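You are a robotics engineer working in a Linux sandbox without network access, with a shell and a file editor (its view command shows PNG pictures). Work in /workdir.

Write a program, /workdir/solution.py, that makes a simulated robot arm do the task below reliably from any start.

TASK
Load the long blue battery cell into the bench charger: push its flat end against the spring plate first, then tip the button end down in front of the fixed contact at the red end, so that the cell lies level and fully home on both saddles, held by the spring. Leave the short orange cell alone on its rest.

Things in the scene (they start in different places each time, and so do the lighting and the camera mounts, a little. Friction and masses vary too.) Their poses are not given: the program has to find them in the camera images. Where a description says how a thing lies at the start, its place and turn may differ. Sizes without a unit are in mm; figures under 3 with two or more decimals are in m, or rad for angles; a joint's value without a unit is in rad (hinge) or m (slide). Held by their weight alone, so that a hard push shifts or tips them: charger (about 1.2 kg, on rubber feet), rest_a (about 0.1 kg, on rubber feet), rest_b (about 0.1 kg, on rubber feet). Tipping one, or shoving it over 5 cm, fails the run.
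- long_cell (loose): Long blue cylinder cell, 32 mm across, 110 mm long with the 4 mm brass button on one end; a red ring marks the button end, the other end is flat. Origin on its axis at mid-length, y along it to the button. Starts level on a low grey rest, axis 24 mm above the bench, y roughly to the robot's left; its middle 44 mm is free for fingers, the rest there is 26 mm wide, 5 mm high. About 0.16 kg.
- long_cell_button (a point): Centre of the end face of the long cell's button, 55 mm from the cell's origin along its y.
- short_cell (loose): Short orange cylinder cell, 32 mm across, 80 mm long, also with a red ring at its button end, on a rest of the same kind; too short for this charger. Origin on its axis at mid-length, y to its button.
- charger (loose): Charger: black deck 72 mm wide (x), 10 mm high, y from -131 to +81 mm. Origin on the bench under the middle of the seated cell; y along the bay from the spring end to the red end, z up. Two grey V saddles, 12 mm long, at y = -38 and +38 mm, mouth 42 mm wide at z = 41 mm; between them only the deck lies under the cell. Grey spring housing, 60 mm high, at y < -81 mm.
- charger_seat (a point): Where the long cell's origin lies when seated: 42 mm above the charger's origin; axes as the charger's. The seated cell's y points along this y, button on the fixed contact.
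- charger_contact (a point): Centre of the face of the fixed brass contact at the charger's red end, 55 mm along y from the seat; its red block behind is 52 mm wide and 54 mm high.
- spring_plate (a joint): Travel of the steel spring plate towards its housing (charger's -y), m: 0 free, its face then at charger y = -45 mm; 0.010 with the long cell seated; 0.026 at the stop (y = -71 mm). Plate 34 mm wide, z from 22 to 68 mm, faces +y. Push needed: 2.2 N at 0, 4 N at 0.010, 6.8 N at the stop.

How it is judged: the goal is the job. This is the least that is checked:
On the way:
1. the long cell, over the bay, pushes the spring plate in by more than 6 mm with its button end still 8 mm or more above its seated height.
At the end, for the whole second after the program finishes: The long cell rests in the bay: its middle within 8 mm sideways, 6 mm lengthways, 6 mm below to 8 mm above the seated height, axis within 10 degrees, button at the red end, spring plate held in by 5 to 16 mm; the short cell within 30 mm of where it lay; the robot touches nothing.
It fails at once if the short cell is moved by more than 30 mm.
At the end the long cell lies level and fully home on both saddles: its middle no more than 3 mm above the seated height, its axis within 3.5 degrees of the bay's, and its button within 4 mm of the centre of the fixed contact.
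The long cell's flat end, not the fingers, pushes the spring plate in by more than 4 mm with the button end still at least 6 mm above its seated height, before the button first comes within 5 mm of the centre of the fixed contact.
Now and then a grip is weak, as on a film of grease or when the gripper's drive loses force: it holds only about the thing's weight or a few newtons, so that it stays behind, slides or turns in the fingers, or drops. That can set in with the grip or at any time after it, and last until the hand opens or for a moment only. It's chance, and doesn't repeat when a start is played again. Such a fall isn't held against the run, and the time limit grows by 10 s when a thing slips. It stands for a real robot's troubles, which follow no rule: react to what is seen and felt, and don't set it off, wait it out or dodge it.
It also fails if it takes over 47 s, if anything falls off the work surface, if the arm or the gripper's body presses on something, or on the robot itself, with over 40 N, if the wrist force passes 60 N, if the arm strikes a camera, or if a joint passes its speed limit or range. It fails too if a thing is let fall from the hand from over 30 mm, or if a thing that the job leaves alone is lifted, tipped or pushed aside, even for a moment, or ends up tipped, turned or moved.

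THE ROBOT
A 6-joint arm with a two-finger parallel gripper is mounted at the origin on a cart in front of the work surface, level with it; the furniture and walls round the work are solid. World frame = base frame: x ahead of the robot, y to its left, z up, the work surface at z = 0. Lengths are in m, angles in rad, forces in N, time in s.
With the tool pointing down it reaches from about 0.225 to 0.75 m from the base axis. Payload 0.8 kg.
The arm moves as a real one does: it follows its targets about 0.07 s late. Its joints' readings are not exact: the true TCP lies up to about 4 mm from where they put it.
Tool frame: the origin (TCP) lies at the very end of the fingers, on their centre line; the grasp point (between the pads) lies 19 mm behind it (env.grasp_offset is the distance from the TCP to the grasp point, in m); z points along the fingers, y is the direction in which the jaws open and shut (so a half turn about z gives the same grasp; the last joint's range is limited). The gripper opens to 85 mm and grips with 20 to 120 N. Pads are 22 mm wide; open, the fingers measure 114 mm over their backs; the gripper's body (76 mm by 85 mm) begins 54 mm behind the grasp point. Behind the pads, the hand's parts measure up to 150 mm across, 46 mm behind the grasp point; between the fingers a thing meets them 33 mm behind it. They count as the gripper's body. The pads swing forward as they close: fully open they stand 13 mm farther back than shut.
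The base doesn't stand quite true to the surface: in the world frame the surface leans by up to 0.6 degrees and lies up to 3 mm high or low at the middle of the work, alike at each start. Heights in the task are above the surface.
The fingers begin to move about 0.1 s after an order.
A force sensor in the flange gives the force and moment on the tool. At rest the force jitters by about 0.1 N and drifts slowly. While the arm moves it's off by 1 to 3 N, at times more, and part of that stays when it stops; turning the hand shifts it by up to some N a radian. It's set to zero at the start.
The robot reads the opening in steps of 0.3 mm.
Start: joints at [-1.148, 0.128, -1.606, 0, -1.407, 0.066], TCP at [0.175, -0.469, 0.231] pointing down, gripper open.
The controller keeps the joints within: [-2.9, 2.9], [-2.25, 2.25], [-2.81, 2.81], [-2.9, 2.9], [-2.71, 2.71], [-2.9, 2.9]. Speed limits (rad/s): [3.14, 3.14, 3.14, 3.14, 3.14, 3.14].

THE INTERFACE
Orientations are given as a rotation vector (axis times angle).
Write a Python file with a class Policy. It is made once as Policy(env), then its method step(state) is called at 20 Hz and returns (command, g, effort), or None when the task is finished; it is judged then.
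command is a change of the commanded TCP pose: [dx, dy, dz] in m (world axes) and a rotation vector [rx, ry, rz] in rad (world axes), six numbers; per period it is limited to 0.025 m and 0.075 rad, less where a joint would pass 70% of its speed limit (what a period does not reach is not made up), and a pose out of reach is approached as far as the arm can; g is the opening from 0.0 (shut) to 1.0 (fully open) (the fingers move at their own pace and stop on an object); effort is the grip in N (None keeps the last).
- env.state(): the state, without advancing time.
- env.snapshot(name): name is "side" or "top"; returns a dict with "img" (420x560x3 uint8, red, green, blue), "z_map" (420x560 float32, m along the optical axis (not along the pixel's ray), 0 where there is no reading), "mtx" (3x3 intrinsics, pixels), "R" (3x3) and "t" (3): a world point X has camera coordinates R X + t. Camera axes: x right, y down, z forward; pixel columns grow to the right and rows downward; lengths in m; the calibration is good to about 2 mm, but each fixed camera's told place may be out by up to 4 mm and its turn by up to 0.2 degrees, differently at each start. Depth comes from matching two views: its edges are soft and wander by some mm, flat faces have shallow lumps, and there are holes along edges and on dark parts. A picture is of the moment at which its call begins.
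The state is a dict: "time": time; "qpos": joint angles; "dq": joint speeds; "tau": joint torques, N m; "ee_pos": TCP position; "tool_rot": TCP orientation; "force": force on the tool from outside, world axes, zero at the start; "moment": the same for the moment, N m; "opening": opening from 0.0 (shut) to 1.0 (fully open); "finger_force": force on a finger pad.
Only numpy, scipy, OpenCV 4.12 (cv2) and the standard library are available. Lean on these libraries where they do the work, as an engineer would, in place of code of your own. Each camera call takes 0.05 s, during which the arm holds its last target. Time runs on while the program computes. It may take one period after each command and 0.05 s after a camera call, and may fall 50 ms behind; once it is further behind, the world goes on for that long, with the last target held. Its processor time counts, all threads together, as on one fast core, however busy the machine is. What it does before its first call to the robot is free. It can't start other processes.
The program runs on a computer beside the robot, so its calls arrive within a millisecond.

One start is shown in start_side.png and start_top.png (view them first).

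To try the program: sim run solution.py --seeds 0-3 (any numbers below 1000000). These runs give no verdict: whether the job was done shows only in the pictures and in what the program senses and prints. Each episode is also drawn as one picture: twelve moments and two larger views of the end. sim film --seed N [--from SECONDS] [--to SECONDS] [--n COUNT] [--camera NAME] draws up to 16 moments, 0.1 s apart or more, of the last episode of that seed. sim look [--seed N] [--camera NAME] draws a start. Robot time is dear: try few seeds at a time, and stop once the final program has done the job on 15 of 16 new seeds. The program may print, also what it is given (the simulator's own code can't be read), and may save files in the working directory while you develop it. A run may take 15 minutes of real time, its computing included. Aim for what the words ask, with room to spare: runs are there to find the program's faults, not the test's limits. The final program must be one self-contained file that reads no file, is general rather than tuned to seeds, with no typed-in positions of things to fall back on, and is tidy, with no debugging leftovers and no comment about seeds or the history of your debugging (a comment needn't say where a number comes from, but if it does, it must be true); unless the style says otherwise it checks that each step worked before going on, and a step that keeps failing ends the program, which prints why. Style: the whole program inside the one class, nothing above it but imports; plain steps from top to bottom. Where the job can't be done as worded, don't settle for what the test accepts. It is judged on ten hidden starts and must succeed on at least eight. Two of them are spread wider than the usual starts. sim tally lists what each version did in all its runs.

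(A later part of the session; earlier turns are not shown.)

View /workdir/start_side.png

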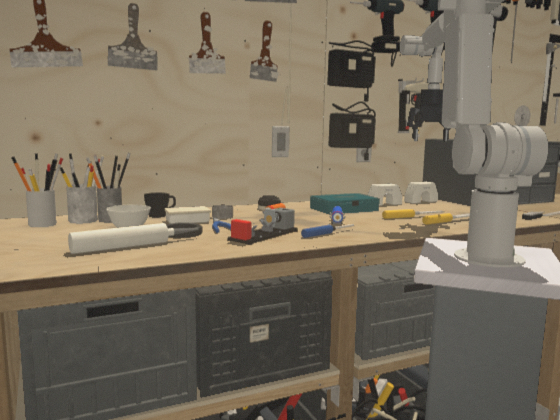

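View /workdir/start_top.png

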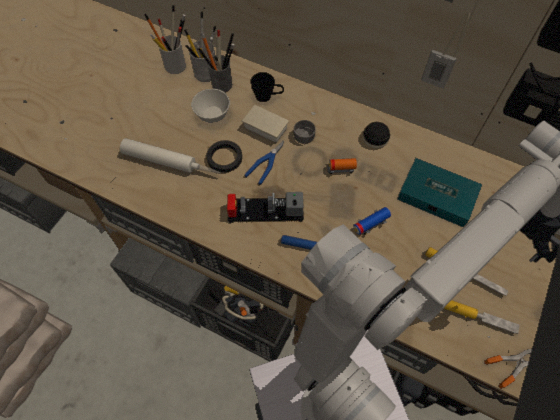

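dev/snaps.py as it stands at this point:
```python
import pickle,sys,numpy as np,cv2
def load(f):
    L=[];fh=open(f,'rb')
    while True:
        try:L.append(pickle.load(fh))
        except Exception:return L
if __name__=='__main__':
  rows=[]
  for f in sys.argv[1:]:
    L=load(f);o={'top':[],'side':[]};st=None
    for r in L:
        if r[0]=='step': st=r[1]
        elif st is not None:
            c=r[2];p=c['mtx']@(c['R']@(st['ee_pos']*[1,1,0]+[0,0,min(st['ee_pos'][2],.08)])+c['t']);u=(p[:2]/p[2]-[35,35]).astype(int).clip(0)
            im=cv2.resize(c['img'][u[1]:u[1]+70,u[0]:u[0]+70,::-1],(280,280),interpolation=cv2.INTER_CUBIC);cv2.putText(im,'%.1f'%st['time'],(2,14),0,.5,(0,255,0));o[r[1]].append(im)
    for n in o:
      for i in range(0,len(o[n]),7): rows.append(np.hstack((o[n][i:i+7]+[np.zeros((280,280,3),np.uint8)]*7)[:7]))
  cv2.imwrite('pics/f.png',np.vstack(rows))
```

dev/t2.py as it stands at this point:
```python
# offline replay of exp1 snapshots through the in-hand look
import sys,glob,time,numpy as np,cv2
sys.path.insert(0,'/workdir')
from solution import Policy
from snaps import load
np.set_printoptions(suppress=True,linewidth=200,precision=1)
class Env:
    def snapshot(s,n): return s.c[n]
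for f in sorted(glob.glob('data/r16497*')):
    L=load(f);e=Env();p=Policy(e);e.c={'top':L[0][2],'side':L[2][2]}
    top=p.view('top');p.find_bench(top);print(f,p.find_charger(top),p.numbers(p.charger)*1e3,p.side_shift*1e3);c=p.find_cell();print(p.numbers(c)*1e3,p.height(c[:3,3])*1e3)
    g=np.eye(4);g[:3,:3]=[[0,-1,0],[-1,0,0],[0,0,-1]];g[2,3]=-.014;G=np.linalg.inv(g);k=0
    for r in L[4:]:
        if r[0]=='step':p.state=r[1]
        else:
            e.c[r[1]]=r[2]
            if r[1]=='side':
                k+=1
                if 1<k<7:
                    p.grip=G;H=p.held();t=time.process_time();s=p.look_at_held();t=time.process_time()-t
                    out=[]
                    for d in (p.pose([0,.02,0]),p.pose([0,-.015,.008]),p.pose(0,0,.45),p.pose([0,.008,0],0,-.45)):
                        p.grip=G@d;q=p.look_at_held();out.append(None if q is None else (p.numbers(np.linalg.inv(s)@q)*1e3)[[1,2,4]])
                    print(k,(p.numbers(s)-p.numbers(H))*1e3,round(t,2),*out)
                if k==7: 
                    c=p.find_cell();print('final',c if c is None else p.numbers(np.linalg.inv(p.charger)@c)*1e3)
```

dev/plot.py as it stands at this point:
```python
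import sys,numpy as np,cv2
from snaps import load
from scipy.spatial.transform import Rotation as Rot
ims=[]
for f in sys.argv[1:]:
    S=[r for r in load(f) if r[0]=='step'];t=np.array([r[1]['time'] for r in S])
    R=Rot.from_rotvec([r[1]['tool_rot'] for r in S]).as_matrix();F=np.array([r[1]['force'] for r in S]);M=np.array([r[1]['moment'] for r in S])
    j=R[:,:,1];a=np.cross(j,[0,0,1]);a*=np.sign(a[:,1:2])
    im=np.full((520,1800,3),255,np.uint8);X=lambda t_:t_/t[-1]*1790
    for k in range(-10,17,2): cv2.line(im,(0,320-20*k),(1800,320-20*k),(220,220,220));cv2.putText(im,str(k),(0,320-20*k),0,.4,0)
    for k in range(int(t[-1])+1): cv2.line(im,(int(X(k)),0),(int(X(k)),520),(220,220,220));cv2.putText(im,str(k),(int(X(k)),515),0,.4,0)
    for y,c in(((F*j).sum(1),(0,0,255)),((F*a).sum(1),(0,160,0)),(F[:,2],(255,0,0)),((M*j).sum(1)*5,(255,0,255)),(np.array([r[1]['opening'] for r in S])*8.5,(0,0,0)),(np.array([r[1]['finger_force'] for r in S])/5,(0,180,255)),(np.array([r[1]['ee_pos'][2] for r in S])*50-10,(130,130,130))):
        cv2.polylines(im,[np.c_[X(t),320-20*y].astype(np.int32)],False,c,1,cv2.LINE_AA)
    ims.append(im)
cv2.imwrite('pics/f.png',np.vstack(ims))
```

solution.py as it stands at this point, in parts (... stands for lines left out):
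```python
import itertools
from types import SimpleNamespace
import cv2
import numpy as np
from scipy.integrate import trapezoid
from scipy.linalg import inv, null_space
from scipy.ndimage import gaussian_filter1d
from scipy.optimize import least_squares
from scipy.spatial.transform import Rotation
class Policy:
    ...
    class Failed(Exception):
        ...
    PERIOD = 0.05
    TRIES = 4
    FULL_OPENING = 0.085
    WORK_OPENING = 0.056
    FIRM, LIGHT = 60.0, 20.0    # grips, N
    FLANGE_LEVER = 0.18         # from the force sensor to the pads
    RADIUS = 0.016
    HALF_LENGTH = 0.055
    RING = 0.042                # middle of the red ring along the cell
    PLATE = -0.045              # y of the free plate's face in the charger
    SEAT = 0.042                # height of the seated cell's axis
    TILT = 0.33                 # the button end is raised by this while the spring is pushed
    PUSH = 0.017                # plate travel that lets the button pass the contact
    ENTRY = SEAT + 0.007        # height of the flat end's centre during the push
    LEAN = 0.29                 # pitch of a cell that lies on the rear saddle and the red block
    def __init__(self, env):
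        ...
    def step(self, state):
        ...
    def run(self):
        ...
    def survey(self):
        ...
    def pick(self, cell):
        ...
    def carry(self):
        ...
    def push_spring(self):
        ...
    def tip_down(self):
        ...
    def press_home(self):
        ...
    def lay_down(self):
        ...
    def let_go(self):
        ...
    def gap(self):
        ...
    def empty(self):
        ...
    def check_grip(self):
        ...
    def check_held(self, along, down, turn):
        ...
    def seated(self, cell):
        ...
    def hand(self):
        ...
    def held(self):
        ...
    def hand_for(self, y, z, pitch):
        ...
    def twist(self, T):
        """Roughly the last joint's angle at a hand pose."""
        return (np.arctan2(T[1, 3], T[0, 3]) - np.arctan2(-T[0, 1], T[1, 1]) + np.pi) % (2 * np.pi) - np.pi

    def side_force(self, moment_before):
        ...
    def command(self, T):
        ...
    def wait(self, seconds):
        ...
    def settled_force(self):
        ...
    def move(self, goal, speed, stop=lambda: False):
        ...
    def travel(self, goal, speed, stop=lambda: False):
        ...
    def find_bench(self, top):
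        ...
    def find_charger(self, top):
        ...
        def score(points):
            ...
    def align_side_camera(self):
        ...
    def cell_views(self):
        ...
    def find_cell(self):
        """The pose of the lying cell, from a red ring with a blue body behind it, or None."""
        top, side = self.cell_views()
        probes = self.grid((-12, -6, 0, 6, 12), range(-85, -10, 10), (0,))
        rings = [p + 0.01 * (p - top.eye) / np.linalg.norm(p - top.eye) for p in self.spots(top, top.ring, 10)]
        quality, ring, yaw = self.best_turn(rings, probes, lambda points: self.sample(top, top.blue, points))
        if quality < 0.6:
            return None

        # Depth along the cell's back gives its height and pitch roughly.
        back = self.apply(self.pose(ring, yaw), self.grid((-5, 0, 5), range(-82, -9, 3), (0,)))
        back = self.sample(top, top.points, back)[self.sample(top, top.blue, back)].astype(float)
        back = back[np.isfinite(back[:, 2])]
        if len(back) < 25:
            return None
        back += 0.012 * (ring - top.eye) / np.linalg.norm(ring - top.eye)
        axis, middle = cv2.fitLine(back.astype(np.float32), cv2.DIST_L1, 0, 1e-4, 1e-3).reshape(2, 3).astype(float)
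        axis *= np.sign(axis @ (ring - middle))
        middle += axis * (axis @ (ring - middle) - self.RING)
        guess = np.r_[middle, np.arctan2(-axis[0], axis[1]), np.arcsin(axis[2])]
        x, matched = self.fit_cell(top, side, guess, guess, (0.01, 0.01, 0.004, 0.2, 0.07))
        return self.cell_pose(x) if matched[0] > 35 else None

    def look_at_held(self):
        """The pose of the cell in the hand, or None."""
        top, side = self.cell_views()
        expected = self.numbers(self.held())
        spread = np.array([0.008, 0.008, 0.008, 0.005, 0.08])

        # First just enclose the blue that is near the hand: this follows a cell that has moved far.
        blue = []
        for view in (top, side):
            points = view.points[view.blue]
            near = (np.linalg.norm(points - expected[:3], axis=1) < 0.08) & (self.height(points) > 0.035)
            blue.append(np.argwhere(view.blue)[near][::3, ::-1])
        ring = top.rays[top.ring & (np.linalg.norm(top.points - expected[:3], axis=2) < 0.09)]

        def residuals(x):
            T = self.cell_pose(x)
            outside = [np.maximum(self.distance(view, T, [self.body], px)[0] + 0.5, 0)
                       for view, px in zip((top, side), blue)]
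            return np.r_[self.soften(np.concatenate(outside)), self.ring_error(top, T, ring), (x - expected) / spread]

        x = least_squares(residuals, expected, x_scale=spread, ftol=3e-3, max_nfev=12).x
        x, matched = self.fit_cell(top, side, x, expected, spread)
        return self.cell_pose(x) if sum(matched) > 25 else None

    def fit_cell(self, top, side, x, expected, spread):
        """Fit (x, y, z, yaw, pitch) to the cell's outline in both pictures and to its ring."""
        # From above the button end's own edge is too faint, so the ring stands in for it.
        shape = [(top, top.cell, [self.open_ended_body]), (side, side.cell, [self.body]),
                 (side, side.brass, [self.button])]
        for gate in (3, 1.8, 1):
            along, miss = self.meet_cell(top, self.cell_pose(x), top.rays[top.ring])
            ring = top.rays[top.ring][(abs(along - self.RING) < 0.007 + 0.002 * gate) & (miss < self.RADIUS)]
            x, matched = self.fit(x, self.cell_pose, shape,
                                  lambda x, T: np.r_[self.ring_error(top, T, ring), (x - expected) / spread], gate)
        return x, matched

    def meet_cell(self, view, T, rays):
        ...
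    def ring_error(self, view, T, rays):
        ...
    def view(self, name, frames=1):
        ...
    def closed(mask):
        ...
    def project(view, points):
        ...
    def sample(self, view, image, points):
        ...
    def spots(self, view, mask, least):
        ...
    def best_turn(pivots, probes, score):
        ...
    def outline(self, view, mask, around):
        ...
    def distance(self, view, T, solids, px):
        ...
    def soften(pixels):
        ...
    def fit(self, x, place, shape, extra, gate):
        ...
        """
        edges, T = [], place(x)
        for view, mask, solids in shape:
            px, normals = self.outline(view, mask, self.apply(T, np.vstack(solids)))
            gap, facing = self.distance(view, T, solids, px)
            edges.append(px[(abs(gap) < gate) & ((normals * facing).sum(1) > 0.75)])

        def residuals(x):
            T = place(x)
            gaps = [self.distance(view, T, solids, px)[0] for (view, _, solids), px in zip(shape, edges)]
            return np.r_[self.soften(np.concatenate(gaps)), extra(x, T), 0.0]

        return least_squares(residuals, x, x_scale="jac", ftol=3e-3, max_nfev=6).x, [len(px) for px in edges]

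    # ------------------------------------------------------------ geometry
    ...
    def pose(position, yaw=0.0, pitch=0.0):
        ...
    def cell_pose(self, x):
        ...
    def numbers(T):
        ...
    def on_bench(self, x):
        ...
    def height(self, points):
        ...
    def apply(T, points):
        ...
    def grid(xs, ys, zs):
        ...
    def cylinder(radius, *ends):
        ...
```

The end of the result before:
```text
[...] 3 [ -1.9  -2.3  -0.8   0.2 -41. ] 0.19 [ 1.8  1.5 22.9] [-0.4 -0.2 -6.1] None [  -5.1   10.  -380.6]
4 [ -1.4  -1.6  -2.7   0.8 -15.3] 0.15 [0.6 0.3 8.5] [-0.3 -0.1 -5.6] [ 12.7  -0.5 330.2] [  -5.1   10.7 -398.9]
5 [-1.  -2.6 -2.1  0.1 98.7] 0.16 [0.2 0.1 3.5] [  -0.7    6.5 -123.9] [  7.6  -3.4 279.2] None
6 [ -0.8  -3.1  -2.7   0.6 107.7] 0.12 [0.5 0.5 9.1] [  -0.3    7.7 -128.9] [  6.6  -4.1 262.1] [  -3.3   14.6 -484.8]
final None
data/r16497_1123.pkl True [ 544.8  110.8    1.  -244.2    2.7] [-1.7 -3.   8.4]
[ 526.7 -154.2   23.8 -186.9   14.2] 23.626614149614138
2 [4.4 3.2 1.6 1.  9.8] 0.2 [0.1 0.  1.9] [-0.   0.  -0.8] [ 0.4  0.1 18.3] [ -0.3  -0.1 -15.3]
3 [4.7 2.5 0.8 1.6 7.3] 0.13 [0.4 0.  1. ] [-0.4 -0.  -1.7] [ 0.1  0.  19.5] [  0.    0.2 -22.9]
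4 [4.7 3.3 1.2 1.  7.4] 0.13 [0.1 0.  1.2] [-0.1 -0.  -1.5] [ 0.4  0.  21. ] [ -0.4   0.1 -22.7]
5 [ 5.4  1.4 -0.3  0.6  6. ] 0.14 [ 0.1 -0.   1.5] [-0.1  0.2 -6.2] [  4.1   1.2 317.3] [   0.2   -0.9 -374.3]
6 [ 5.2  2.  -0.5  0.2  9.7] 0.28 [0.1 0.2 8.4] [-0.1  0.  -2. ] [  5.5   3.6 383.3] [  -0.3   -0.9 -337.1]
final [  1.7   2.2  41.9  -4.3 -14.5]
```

```bash
cd /workdir; sed -i 's/return (np.arctan2(T\[1, 3\], T\[0, 3\]) - np.arctan2(-T\[0, 1\], T\[1, 1\]) + np.pi)/return (np.arctan2(T[1, 3], T[0, 3]) - np.arctan2(T[0, 1], -T[1, 1]) + np.pi)/' solution.py
cat > dev/dr.py <<'E'
import numpy as np,cv2
def draw(p,views,T,w=56,h=48,s=8,gain=1.6):
    row=[]
    for c in views:
        u0=np.maximum((p.project(c,T[:3,3])-[w/2,h/2]).astype(int),0); im=cv2.resize(np.clip(c.img[u0[1]:u0[1]+h,u0[0]:u0[0]+w,::-1]*(gain if c is views[0] else 1),0,255).astype(np.uint8),(w*s,h*s),interpolation=0)
        f=lambda q:((q-u0+.5)*s).round().astype(np.int32)
        for q in (p.body,p.button): cv2.polylines(im,[cv2.convexHull(f(p.project(c,p.apply(T,q))))],True,(0,255,0))
        for m,col in((c.cell,(255,255,0)),(c.brass,(255,0,255))):
            for q in f(p.outline(c,m,p.apply(T,p.body))[0]): cv2.circle(im,tuple(map(int,q)),1,col,-1)
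        row.append(im)
    return np.hstack(row)
E
cat > dev/t3.py <<'E'
import sys,glob,time,numpy as np,cv2
sys.path.insert(0,'/workdir')
from solution import Policy
from snaps import load
from dr import draw
class Env:
    def snapshot(s,n): return s.c[n]
ims=[]
for f in sorted(glob.glob('data/r16497*'))[1:]:
    L=load(f);e=Env();p=Policy(e);e.c={'top':L[0][2],'side':L[2][2]}
    top=p.view('top');p.find_bench(top);p.find_charger(top)
    g=np.eye(4);g[:3,:3]=[[0,-1,0],[-1,0,0],[0,0,-1]];g[2,3]=-.014;G=np.linalg.inv(g);k=0
    for r in L[4:]:
        if r[0]=='step':p.state=r[1]
        else:
            e.c[r[1]]=r[2]
            if r[1]=='side':
                k+=1
                if k in(2,4,5,7):
                    p.grip=G;s=p.look_at_held() if k<7 else p.charger@p.pose([0,0,.042]);ims.append(draw(p,p.cell_views(),s))
cv2.imwrite('pics/f.png',np.vstack([np.hstack(ims[i:i+2]) for i in range(0,len(ims),2)]))
E
python3 dev/t3.py
```

View /workdir/pics/f.png

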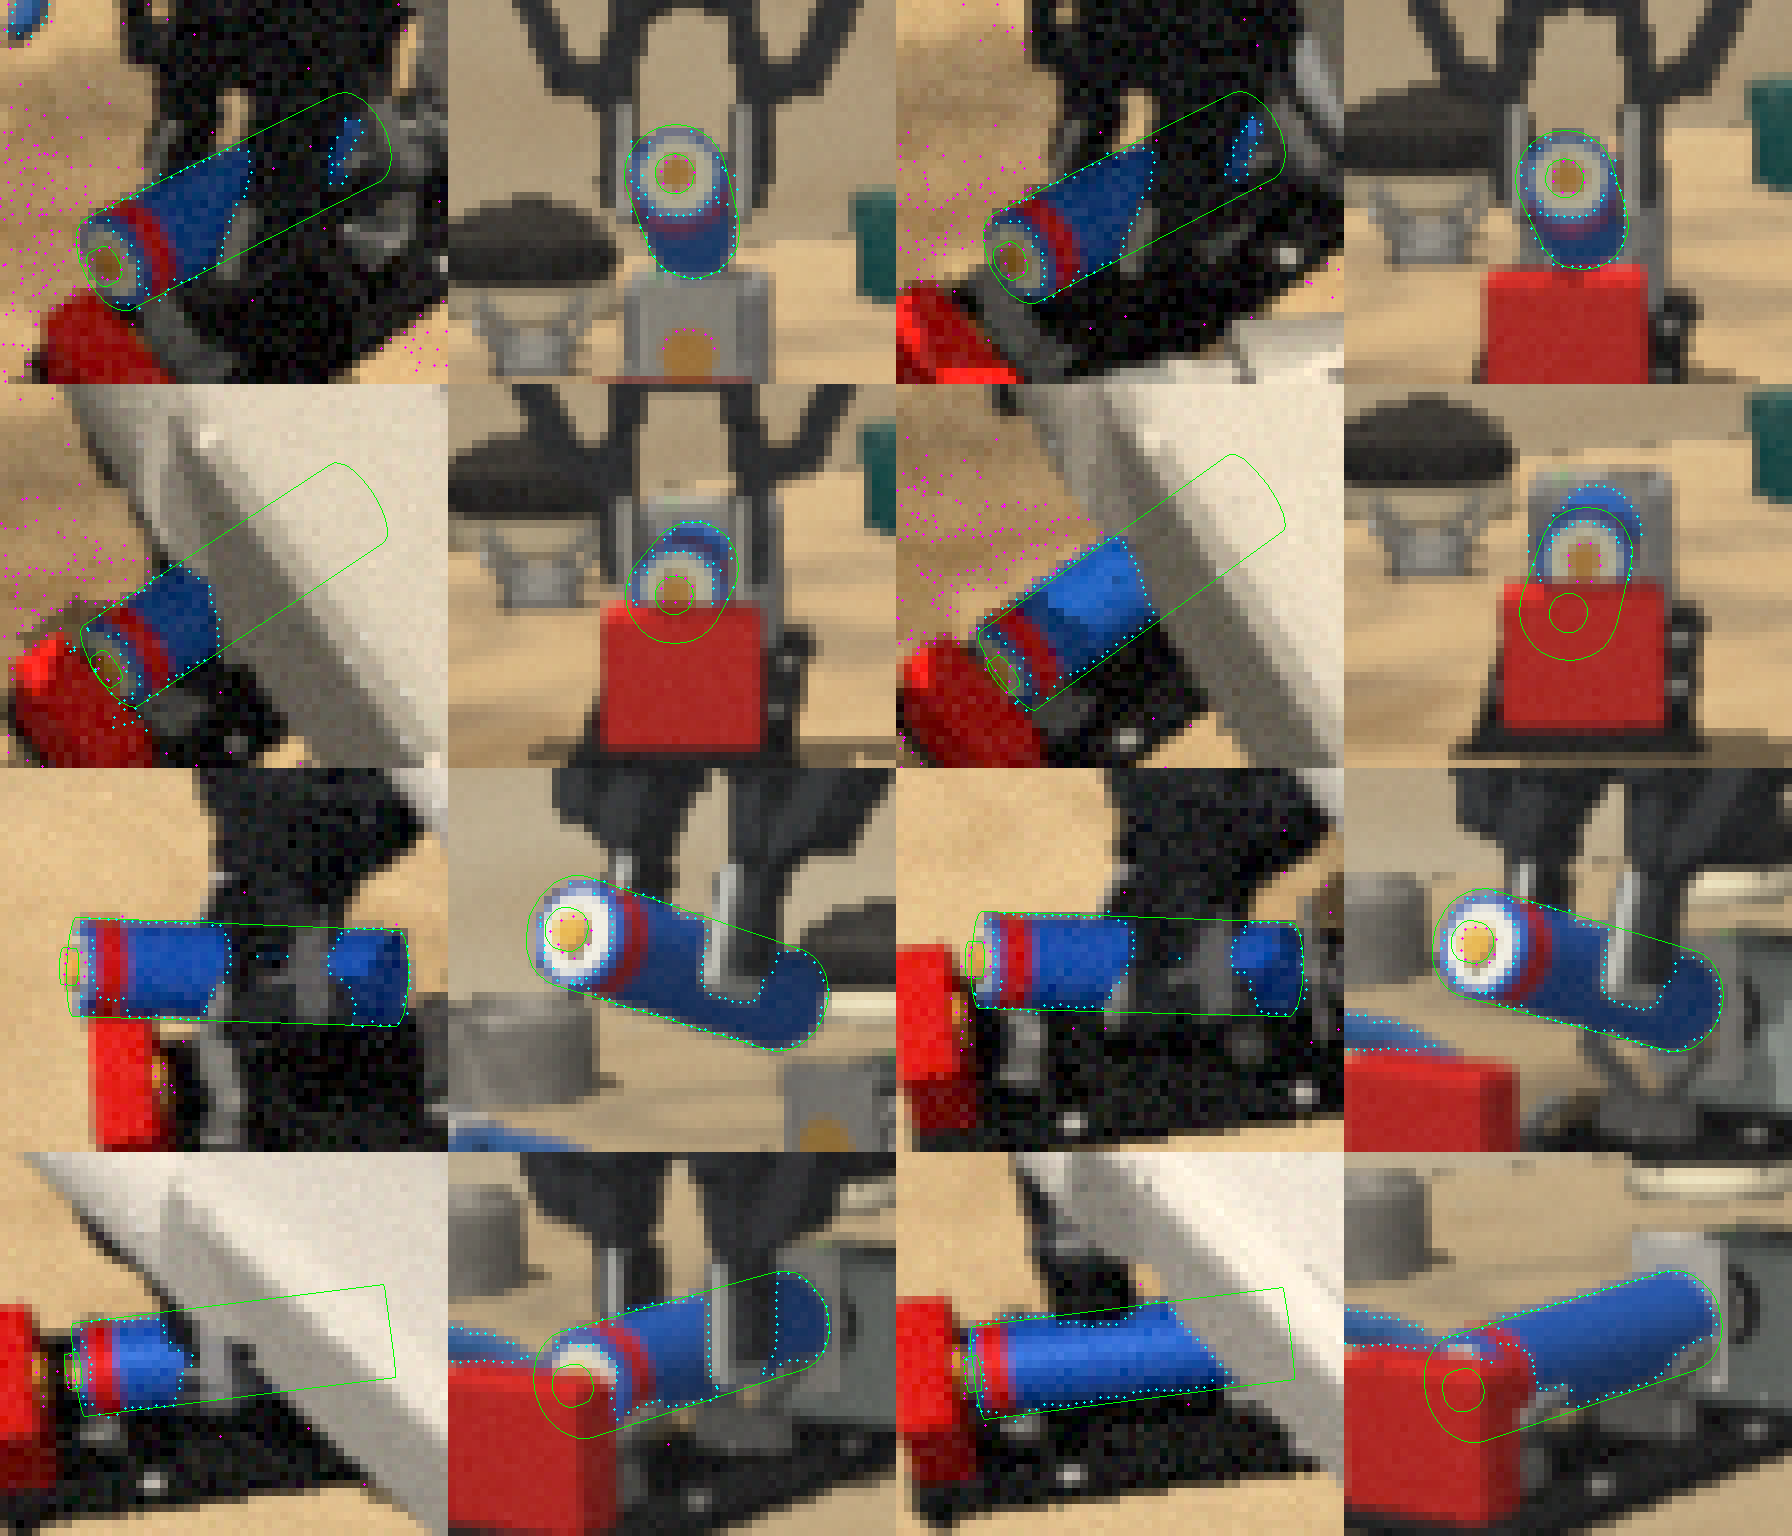

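```bash
cd /workdir; python3 - <<'E'
s=open('solution.py').read()
a=s.index('        def residuals(x):\n            T = self.cell_pose(x)\n            outside');b=s.index('    def fit_cell')
s=s[:a]+'''        def residuals(x, guess):
            T = self.cell_pose(x)
            outside = [np.maximum(self.distance(view, T, [self.body], px)[0] + 0.5, 0)
                       for view, px in zip((top, side), blue)]
            return np.r_[self.soften(np.concatenate(outside)), self.ring_error(top, T, ring), (x - guess) / spread]

        fits = []
        for turn in (0.0, -0.35, 0.35):
            guess = expected + [0, 0, 0, 0, turn]
            x = least_squares(residuals, guess, args=(guess,), x_scale=spread, ftol=3e-3, max_nfev=12).x
            fits.append(self.fit_cell(top, side, x, guess, spread))
            if turn == 0 and fits[0][1][2] >= 10:    # the button is where this fit puts it
                break
        x, matched = max(fits, key=lambda fit: sum(fit[1]))
        return self.cell_pose(x) if sum(matched) > 25 else None

'''+s[b:]
a=s.index('        if quality < 0.6:\n');b=s.index('    def look_at_held')
s=s[:a]+'''        if quality < 0.7:
            return None

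        # Depth along the cell's back gives its height and pitch roughly.
        back = self.apply(self.pose(ring, yaw), self.grid((-5, 0, 5), range(-82, -9, 3), (0,)))
        back = self.sample(top, top.points, back)[self.sample(top, top.blue, back)]
        back = back[abs(self.height(back) - 0.06) < 0.05]
        if len(back) < 35:
            return None
        back = back + 0.012 * (ring - top.eye) / np.linalg.norm(ring - top.eye)
        axis, middle = cv2.fitLine(back.astype(np.float32), cv2.DIST_L1, 0, 1e-4, 1e-3).reshape(2, 3).astype(float)
        axis *= np.sign(axis @ (ring - middle))
        middle += axis * (axis @ (ring - middle) - self.RING)
        guesses = [np.r_[middle, np.arctan2(-axis[0], axis[1]), np.arcsin(axis[2])],
                   np.r_[middle, yaw, 0.0]]
        fits = [self.fit_cell(top, side, x, x, (0.01, 0.01, 0.004, 0.2, 0.07)) for x in guesses]
        x, matched = max(fits, key=lambda fit: sum(fit[1]))
        return self.cell_pose(x) if matched[0] > 30 else None

'''+s[b:]
open('solution.py','w').write(s)
E
python3 dev/t2.py
cat > dev/dbg.py <<'E'

_P = Policy
def _r(x): return np.round(np.asarray(x,float)*1000,1).tolist()
class Policy(_P):
    def say(s,*a): print('   [%.2f]'%s.env.state()['time'],*a)
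    def fit_cell(s,*a):
        x,m=super().fit_cell(*a); s.m=m; return x,m
    def find_cell(s):
        c=super().find_cell()
        s.say('cell',None if c is None else (_r(s.numbers(c)),'h',_r(s.height(c[:3,3])),'rel',_r(s.numbers(inv(s.charger)@c)),s.m)); return c
    def find_charger(s,t):
        o=super().find_charger(t); s.say('charger',o and _r(s.numbers(s.charger))); return o
    def look_at_held(s):
        e=s.held();c=super().look_at_held(); s.say('held',None if c is None else _r(s.numbers(inv(e)@c)),s.m); return c
def _wrap(n):
    def f(s,*a):
        r=yield from getattr(_P,n)(s,*a); s.say(n,'done; off',_r(s.offset),'F',s.state['force'].round(1).tolist(),'gap',_r(s.gap()),'ff',round(s.state['finger_force']),'bay',_r(s.numbers(inv(s.charger)@s.held())) if n!='pick' else s.state['qpos'].round(2).tolist()); return r
    setattr(Policy,n,f)
for _n in 'pick carry push_spring tip_down press_home lay_down'.split(): _wrap(_n)
E
cat > dev/go.sh <<'E'
cd /workdir; cat solution.py dev/dbg.py $2 dev/logwrap.py > dev/run.py; sim run dev/run.py --seeds $1
E
sh dev/go.sh 0-3
```

```text
data/r16497_1120.pkl True [ 616.1  131.     0.9 -290.3    1.8] [-0.4 -2.8 10.6]
[ 549.6 -112.6   26.1  716.1   24.4] 25.706803071841406
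2 [2.9 1.8 1.8 0.1 9. ] 0.37 [0.1 0.  0.7] [-0.   0.  -0.6] [0.2 0.  9.5] [-0.  -0.  -1.9]
3 [ 3.2  1.2  1.5  0.9 24.2] 0.34 [ 0.3  0.  -9.4] [-0.2  0.  -0. ] [0.  0.  2.8] [ -0.1   0.1 -23.6]
4 [3.3 1.9 1.7 0.2 4.4] 0.39 [0.1 0.  1.3] [-0.   0.  -0.7] [ 0.3  0.1 17.8] [-0.   0.  -3.4]
5 [ 2.8  0.7  0.5  0.1 15.8] 0.44 [ 0.1 -0.   0.7] [-0.   0.1 -0.2] [0.  0.1 6.1] [-0.  -0.  -6.2]
6 [ 2.7  0.7  0.8 -0.3  3.3] 0.34 [ 0.1 -0.   1.2] [-0.   0.1 -1.1] [ 0.1  0.1 11.5] [ -0.1   0.  -16.3]
final [ 0.4 -1.8 42.6 -5.5  9.1]
data/r16497_1121.pkl True [496.9 -48.2  -0.5 267.3   5.2] [-2.2 -0.9  0.5]
[ 638.9 -274.3   24.1  352.    16.7] 26.200943201897815
2 [-1.9 -1.6 -2.9  0.5 -7.4] 0.44 [ 2.2  1.3 32.4] [-0.3 -0.1 -5.4] [ 0.5  0.2 10.1] [-0.2 -0.  -5.1]
3 [ -1.9  -2.3  -0.8   0.2 -41. ] 0.36 [ 1.8  1.5 22.9] [-0.4 -0.2 -6.1] [  1.8  -4.7 125.3] [-0.1  0.2 -7.8]
4 [ -1.4  -1.6  -2.7   0.8 -15.3] 0.47 [0.6 0.3 8.5] [-0.3 -0.1 -5.6] [0.4 0.1 9.8] [-0.1  0.  -5.2]
5 [-1.  -2.6 -2.1  0.1 98.7] 0.41 [0.2 0.1 3.5] [  -0.7    6.5 -123.9] [0.2 0.1 7. ] [  -0.8    7.7 -151.7]
6 [ -0.8  -3.1  -2.7   0.6 107.7] 0.64 [0.5 0.5 9.1] [  -0.3    7.7 -128.9] [ 0.5  0.4 12.4] [  -0.4    8.9 -157.9]
final None
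data/r16497_1123.pkl True [ 544.8  110.8    1.  -244.2    2.7] [-1.7 -3.   8.4]
[ 526.7 -154.2   23.8 -186.9   14.2] 23.626614149614138
2 [4.4 3.2 1.6 1.  9.8] 0.5 [0.1 0.  1.9] [-0.   0.  -0.8] [0.1 0.  3.4] [-0.  -0.  -3.2]
3 [4.7 2.5 0.8 1.6 7.3] 0.44 [0.4 0.  1. ] [-0.4 -0.  -1.7] [0.  0.  3.8] [  0.    0.2 -22.9]
4 [4.7 3.3 1.2 1.  7.4] 0.36 [0.1 0.  1.2] [ 0.2  0.1 14.7] [0.  0.  3.6] [-0.  -0.  -3.4]
5 [ 5.4  1.4 -0.3  0.6  6. ] 0.43 [ 0.1 -0.   1.5] [-0.1  0.2 -6.2] [ 0.1  0.1 10.1] [ -0.1   0.2 -17.9]
6 [ 5.2  2.  -0.5  0.2  9.7] 0.52 [0.1 0.2 8.4] [-0.1  0.  -2. ] [ 0.2  0.6 29.8] [ -0.1  -0.2 -22.2]
final [  1.7   2.2  41.9  -4.3 -14.5]
seed 0: ran (17.77 s, 0.17 s of it while the program computed)
  peaks (forces smoothed over 0.04 s; joint_speed as a share of its limit): {'wrist_N': 10.13, 'joint_speed': 0.47}
  printed:
    /workdir/data/r17140_1319.pkl
       [0.20] charger [616.3, 131.0, 0.6, -290.8, 1.3]
       [0.30] cell ([549.6, -112.5, 26.0, 717.3, 28.7], 'h', 25.7, 'rel', [5.9, -252.4, 25.7, 1008.0, 26.8], [63, 28, 5])
       [0.50] cell ([549.9, -112.9, 25.6, 717.8, 18.2], 'h', 25.4, 'rel', [6.3, -252.6, 25.4, 1008.6, 16.3], [64, 30, 5])
       [5.65] pick done; off [0.0, 0.0, 0.1] F [-5.3, 0.0, 1.6] gap 29.8 ff 59 bay [-0.14, 0.51, -1.64, -0.0, -0.99, 0.71]
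       [8.03] held [2.2, 3.6, 0.1, 0.0, 13.8] [54, 62, 6]
       [8.03] carry done; off [3.0, 2.6, 1.4] F [5.5, -3.3, 1.3] gap 29.8 ff 59 bay [2.1, 15.5, 114.3, 1.1, 328.5]
       [10.72] held [0.6, 1.7, -1.0, 0.3, 25.9] [53, 51, 6]
       [10.72] push_spring done; off [2.5, 0.9, 1.4] F [7.5, 1.8, 1.3] gap 29.8 ff 59 bay [0.3, -4.8, 67.5, -0.1, 329.9]
       [11.57] tip_down done; off [2.5, 0.9, 1.4] F [7.2, 2.8, -0.1] gap 29.8 ff 60 bay [0.2, -6.8, 48.5, 0.6, 8.4]
       [12.62] press_home done; off [2.5, 0.9, 1.4] F [2.8, 1.1, 9.1] gap 29.8 ff 61 bay [0.3, -2.2, 44.6, -0.2, -1.3]
       [16.17] charger [617.3, 131.1, 0.6, -297.4, 1.3]
       [16.27] cell ([617.9, 131.6, 43.2, -289.0, 0.2], 'h', 42.7, 'rel', [0.4, 0.6, 42.7, 8.4, -1.1], [78, 56, 0])
       [16.47] cell ([617.7, 131.5, 43.4, -280.7, 6.8], 'h', 42.8, 'rel', [0.3, 0.5, 42.8, 16.7, 5.5], [76, 56, 0])
    The long cell is home in the charger.
seed 1: ran (17.81 s, 0.16 s of it while the program computed)
  peaks (forces smoothed over 0.04 s; joint_speed as a share of its limit): {'wrist_N': 14.98, 'joint_speed': 0.36}
  printed:
    /workdir/data/r17140_1323.pkl
       [0.20] charger [497.0, -48.2, -0.7, 267.1, 5.6]
       [0.30] cell ([639.0, -274.5, 24.0, 351.4, 10.8], 'h', 26.4, 'rel', [77.2, -255.6, 26.4, 84.3, 5.0], [57, 20, 7])
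       [0.50] cell ([639.5, -275.0, 23.2, 343.6, 4.1], 'h', 25.6, 'rel', [77.5, -256.3, 25.6, 76.5, -1.7], [57, 20, 7])
       [5.70] pick done; off [-1.9, -0.7, -1.4] F [-1.4, 0.5, 4.2] gap 29.8 ff 60 bay [-0.36, 0.85, -1.11, -0.0, -1.18, 0.87]
       [8.14] held [-0.2, -0.1, -3.1, 0.3, -13.7] [21, 12, 0]
       [8.14] carry done; off [-2.4, 0.2, -4.4] F [0.3, -1.8, -3.6] gap 29.8 ff 59 bay [-0.2, 12.9, 110.5, 1.0, 328.7]
       [10.86] held [0.3, 0.8, -0.7, 0.7, -2.6] [20, 11, 0]
       [10.86] push_spring done; off [-2.2, -0.5, -4.4] F [-0.6, 4.2, -2.8] gap 29.8 ff 59 bay [0.1, -4.9, 67.2, -0.1, 329.9]
       [11.71] tip_down done; off [-2.2, -0.5, -4.4] F [-1.7, 3.8, -2.4] gap 29.8 ff 60 bay [-0.6, -7.6, 47.2, 0.7, 6.8]
       [13.11] press_home done; off [-2.2, -0.5, -4.4] F [-4.2, -5.5, 13.8] gap 29.8 ff 61 bay [1.2, -4.6, 42.3, -1.1, -4.9]
       [16.21] charger [498.6, -55.6, -0.8, 269.2, 5.6]
       [16.31] cell ([500.8, -53.8, 43.0, 264.6, 2.8], 'h', 43.7, 'rel', [2.4, 1.4, 43.7, -4.6, -2.8], [67, 18, 0])
       [16.51] cell ([500.4, -53.5, 43.5, 270.6, 14.6], 'h', 44.2, 'rel', [2.1, 1.8, 44.2, 1.5, 9.0], [67, 18, 0])
    The long cell is home in the charger.
seed 2: ran (19.02 s, 0.07 s of it while the program computed)
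  peaks (forces smoothed over 0.04 s; joint_speed as a share of its limit): {'wrist_N': 12.78, 'joint_speed': 0.28}
  printed:
    /workdir/data/r17140_1326.pkl
       [0.20] charger [544.6, 110.9, 1.4, -243.3, 3.2]
       [0.30] cell ([526.4, -153.9, 24.3, -185.9, 21.7], 'h', 24.1, 'rel', [46.0, -261.3, 24.1, 57.5, 18.2], [78, 29, 0])
       [0.50] cell ([526.6, -154.3, 24.0, -187.9, 12.2], 'h', 23.7, 'rel', [46.2, -261.6, 23.7, 55.5, 8.7], [78, 30, 0])
       [6.30] pick done; off [4.5, -0.9, 0.2] F [-4.9, 3.8, 4.9] gap 29.8 ff 59 bay [-0.23, 0.47, -1.7, 0.0, -0.97, -1.61]
       [8.72] held [-1.1, 2.1, 1.2, 0.3, -1.6] [48, 54, 9]
       [8.72] carry done; off [3.8, 0.9, 2.0] F [-3.3, 2.3, -1.3] gap 29.8 ff 59 bay [-1.3, 13.3, 115.0, 0.6, 330.3]
       [11.43] held [0.1, 1.6, -0.4, 0.6, 2.7] [49, 53, 10]
       [11.43] push_spring done; off [3.6, 0.2, 2.0] F [-1.6, 7.8, -0.8] gap 29.8 ff 59 bay [0.3, -4.9, 67.5, -0.2, 331.7]
       [12.28] tip_down done; off [3.6, 0.2, 2.0] F [-1.9, 8.2, 0.0] gap 29.8 ff 60 bay [-0.0, -7.0, 48.2, 0.7, 9.9]
       [13.47] press_home done; off [3.6, 0.2, 2.0] F [-7.9, 6.9, 11.3] gap 29.8 ff 61 bay [0.4, -2.0, 43.2, 0.3, 0.9]
       [17.43] charger [544.9, 111.0, 1.4, -246.0, 3.2]
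       [17.52] cell ([546.5, 112.5, 43.6, -239.6, 5.9], 'h', 42.2, 'rel', [0.9, 1.9, 42.2, 6.4, 2.7], [85, 45, 0])
       [17.73] cell ([546.4, 112.6, 43.7, -237.5, 9.1], 'h', 42.3, 'rel', [0.8, 2.1, 42.3, 8.4, 5.9], [83, 45, 0])
    The long cell is home in the charger.
seed 3: ran (17.19 s, 0.09 s of it while the program computed)
  peaks (forces smoothed over 0.04 s; joint_speed as a share of its limit): {'wrist_N': 12.97, 'joint_speed': 0.42}
  printed:
    /workdir/data/r17140_1327.pkl
       [0.20] charger [485.3, 7.8, 5.8, 50.8, 0.2]
       [0.30] cell ([537.3, -239.5, 29.8, -18.5, -8.4], 'h', 24.3, 'rel', [39.2, -249.6, 24.3, -69.4, -8.1], [74, 8, 0])
       [0.50] cell ([537.1, -239.1, 30.3, -16.1, 2.2], 'h', 24.8, 'rel', [39.1, -249.2, 24.8, -66.8, 2.4], [75, 8, 0])
       [5.45] pick done; off [0.0, 0.0, 3.3] F [-0.6, 0.1, 0.8] gap 29.5 ff 59 bay [-0.36, 0.57, -1.55, -0.0, -1.02, 1.22]
       [7.75] held [-2.0, 0.9, -0.6, 0.2, -26.8] [30, 27, 10]
       [7.75] carry done; off [-2.1, 1.0, 3.0] F [0.4, -1.2, -2.2] gap 29.5 ff 59 bay [-2.1, 12.9, 113.2, 1.0, 328.6]
       [10.49] held [0.4, 0.9, -0.3, 0.7, -21.1] [32, 14, 0]
       [10.49] push_spring done; off [-2.0, 0.0, 3.0] F [0.6, 4.6, -1.2] gap 29.5 ff 59 bay [0.2, -4.9, 67.3, -0.2, 329.8]
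       [11.34] tip_down done; off [-2.0, 0.0, 3.0] F [-0.1, 4.8, -1.3] gap 29.5 ff 60 bay [0.5, -7.3, 48.4, 1.2, 6.5]
       [12.44] press_home done; off [-2.0, 0.0, 3.0] F [-2.2, -5.8, 11.6] gap 29.5 ff 61 bay [0.1, -3.5, 43.4, -0.2, -3.0]
       [15.59] charger [485.3, 1.6, 5.8, 59.4, 0.3]
       [15.69] cell ([488.6, 1.7, 45.4, 25.9, -68.5], 'h', 39.7, 'rel', [3.0, -0.1, 39.7, -34.0, -68.6], [80, 28, 0])
       [15.89] cell ([487.7, 2.6, 47.1, 42.8, -31.4], 'h', 41.3, 'rel', [2.1, 0.8, 41.3, -16.9, -31.5], [79, 28, 0])
    The long cell is home in the charger.
seed 0 drawn, picture: /workdir/pics/film_15_0.png
seed 1 drawn, picture: /workdir/pics/film_15_1.png
seed 2 drawn, picture: /workdir/pics/film_15_2.png
seed 3 drawn, picture: /workdir/pics/film_15_3.png
4 run
```

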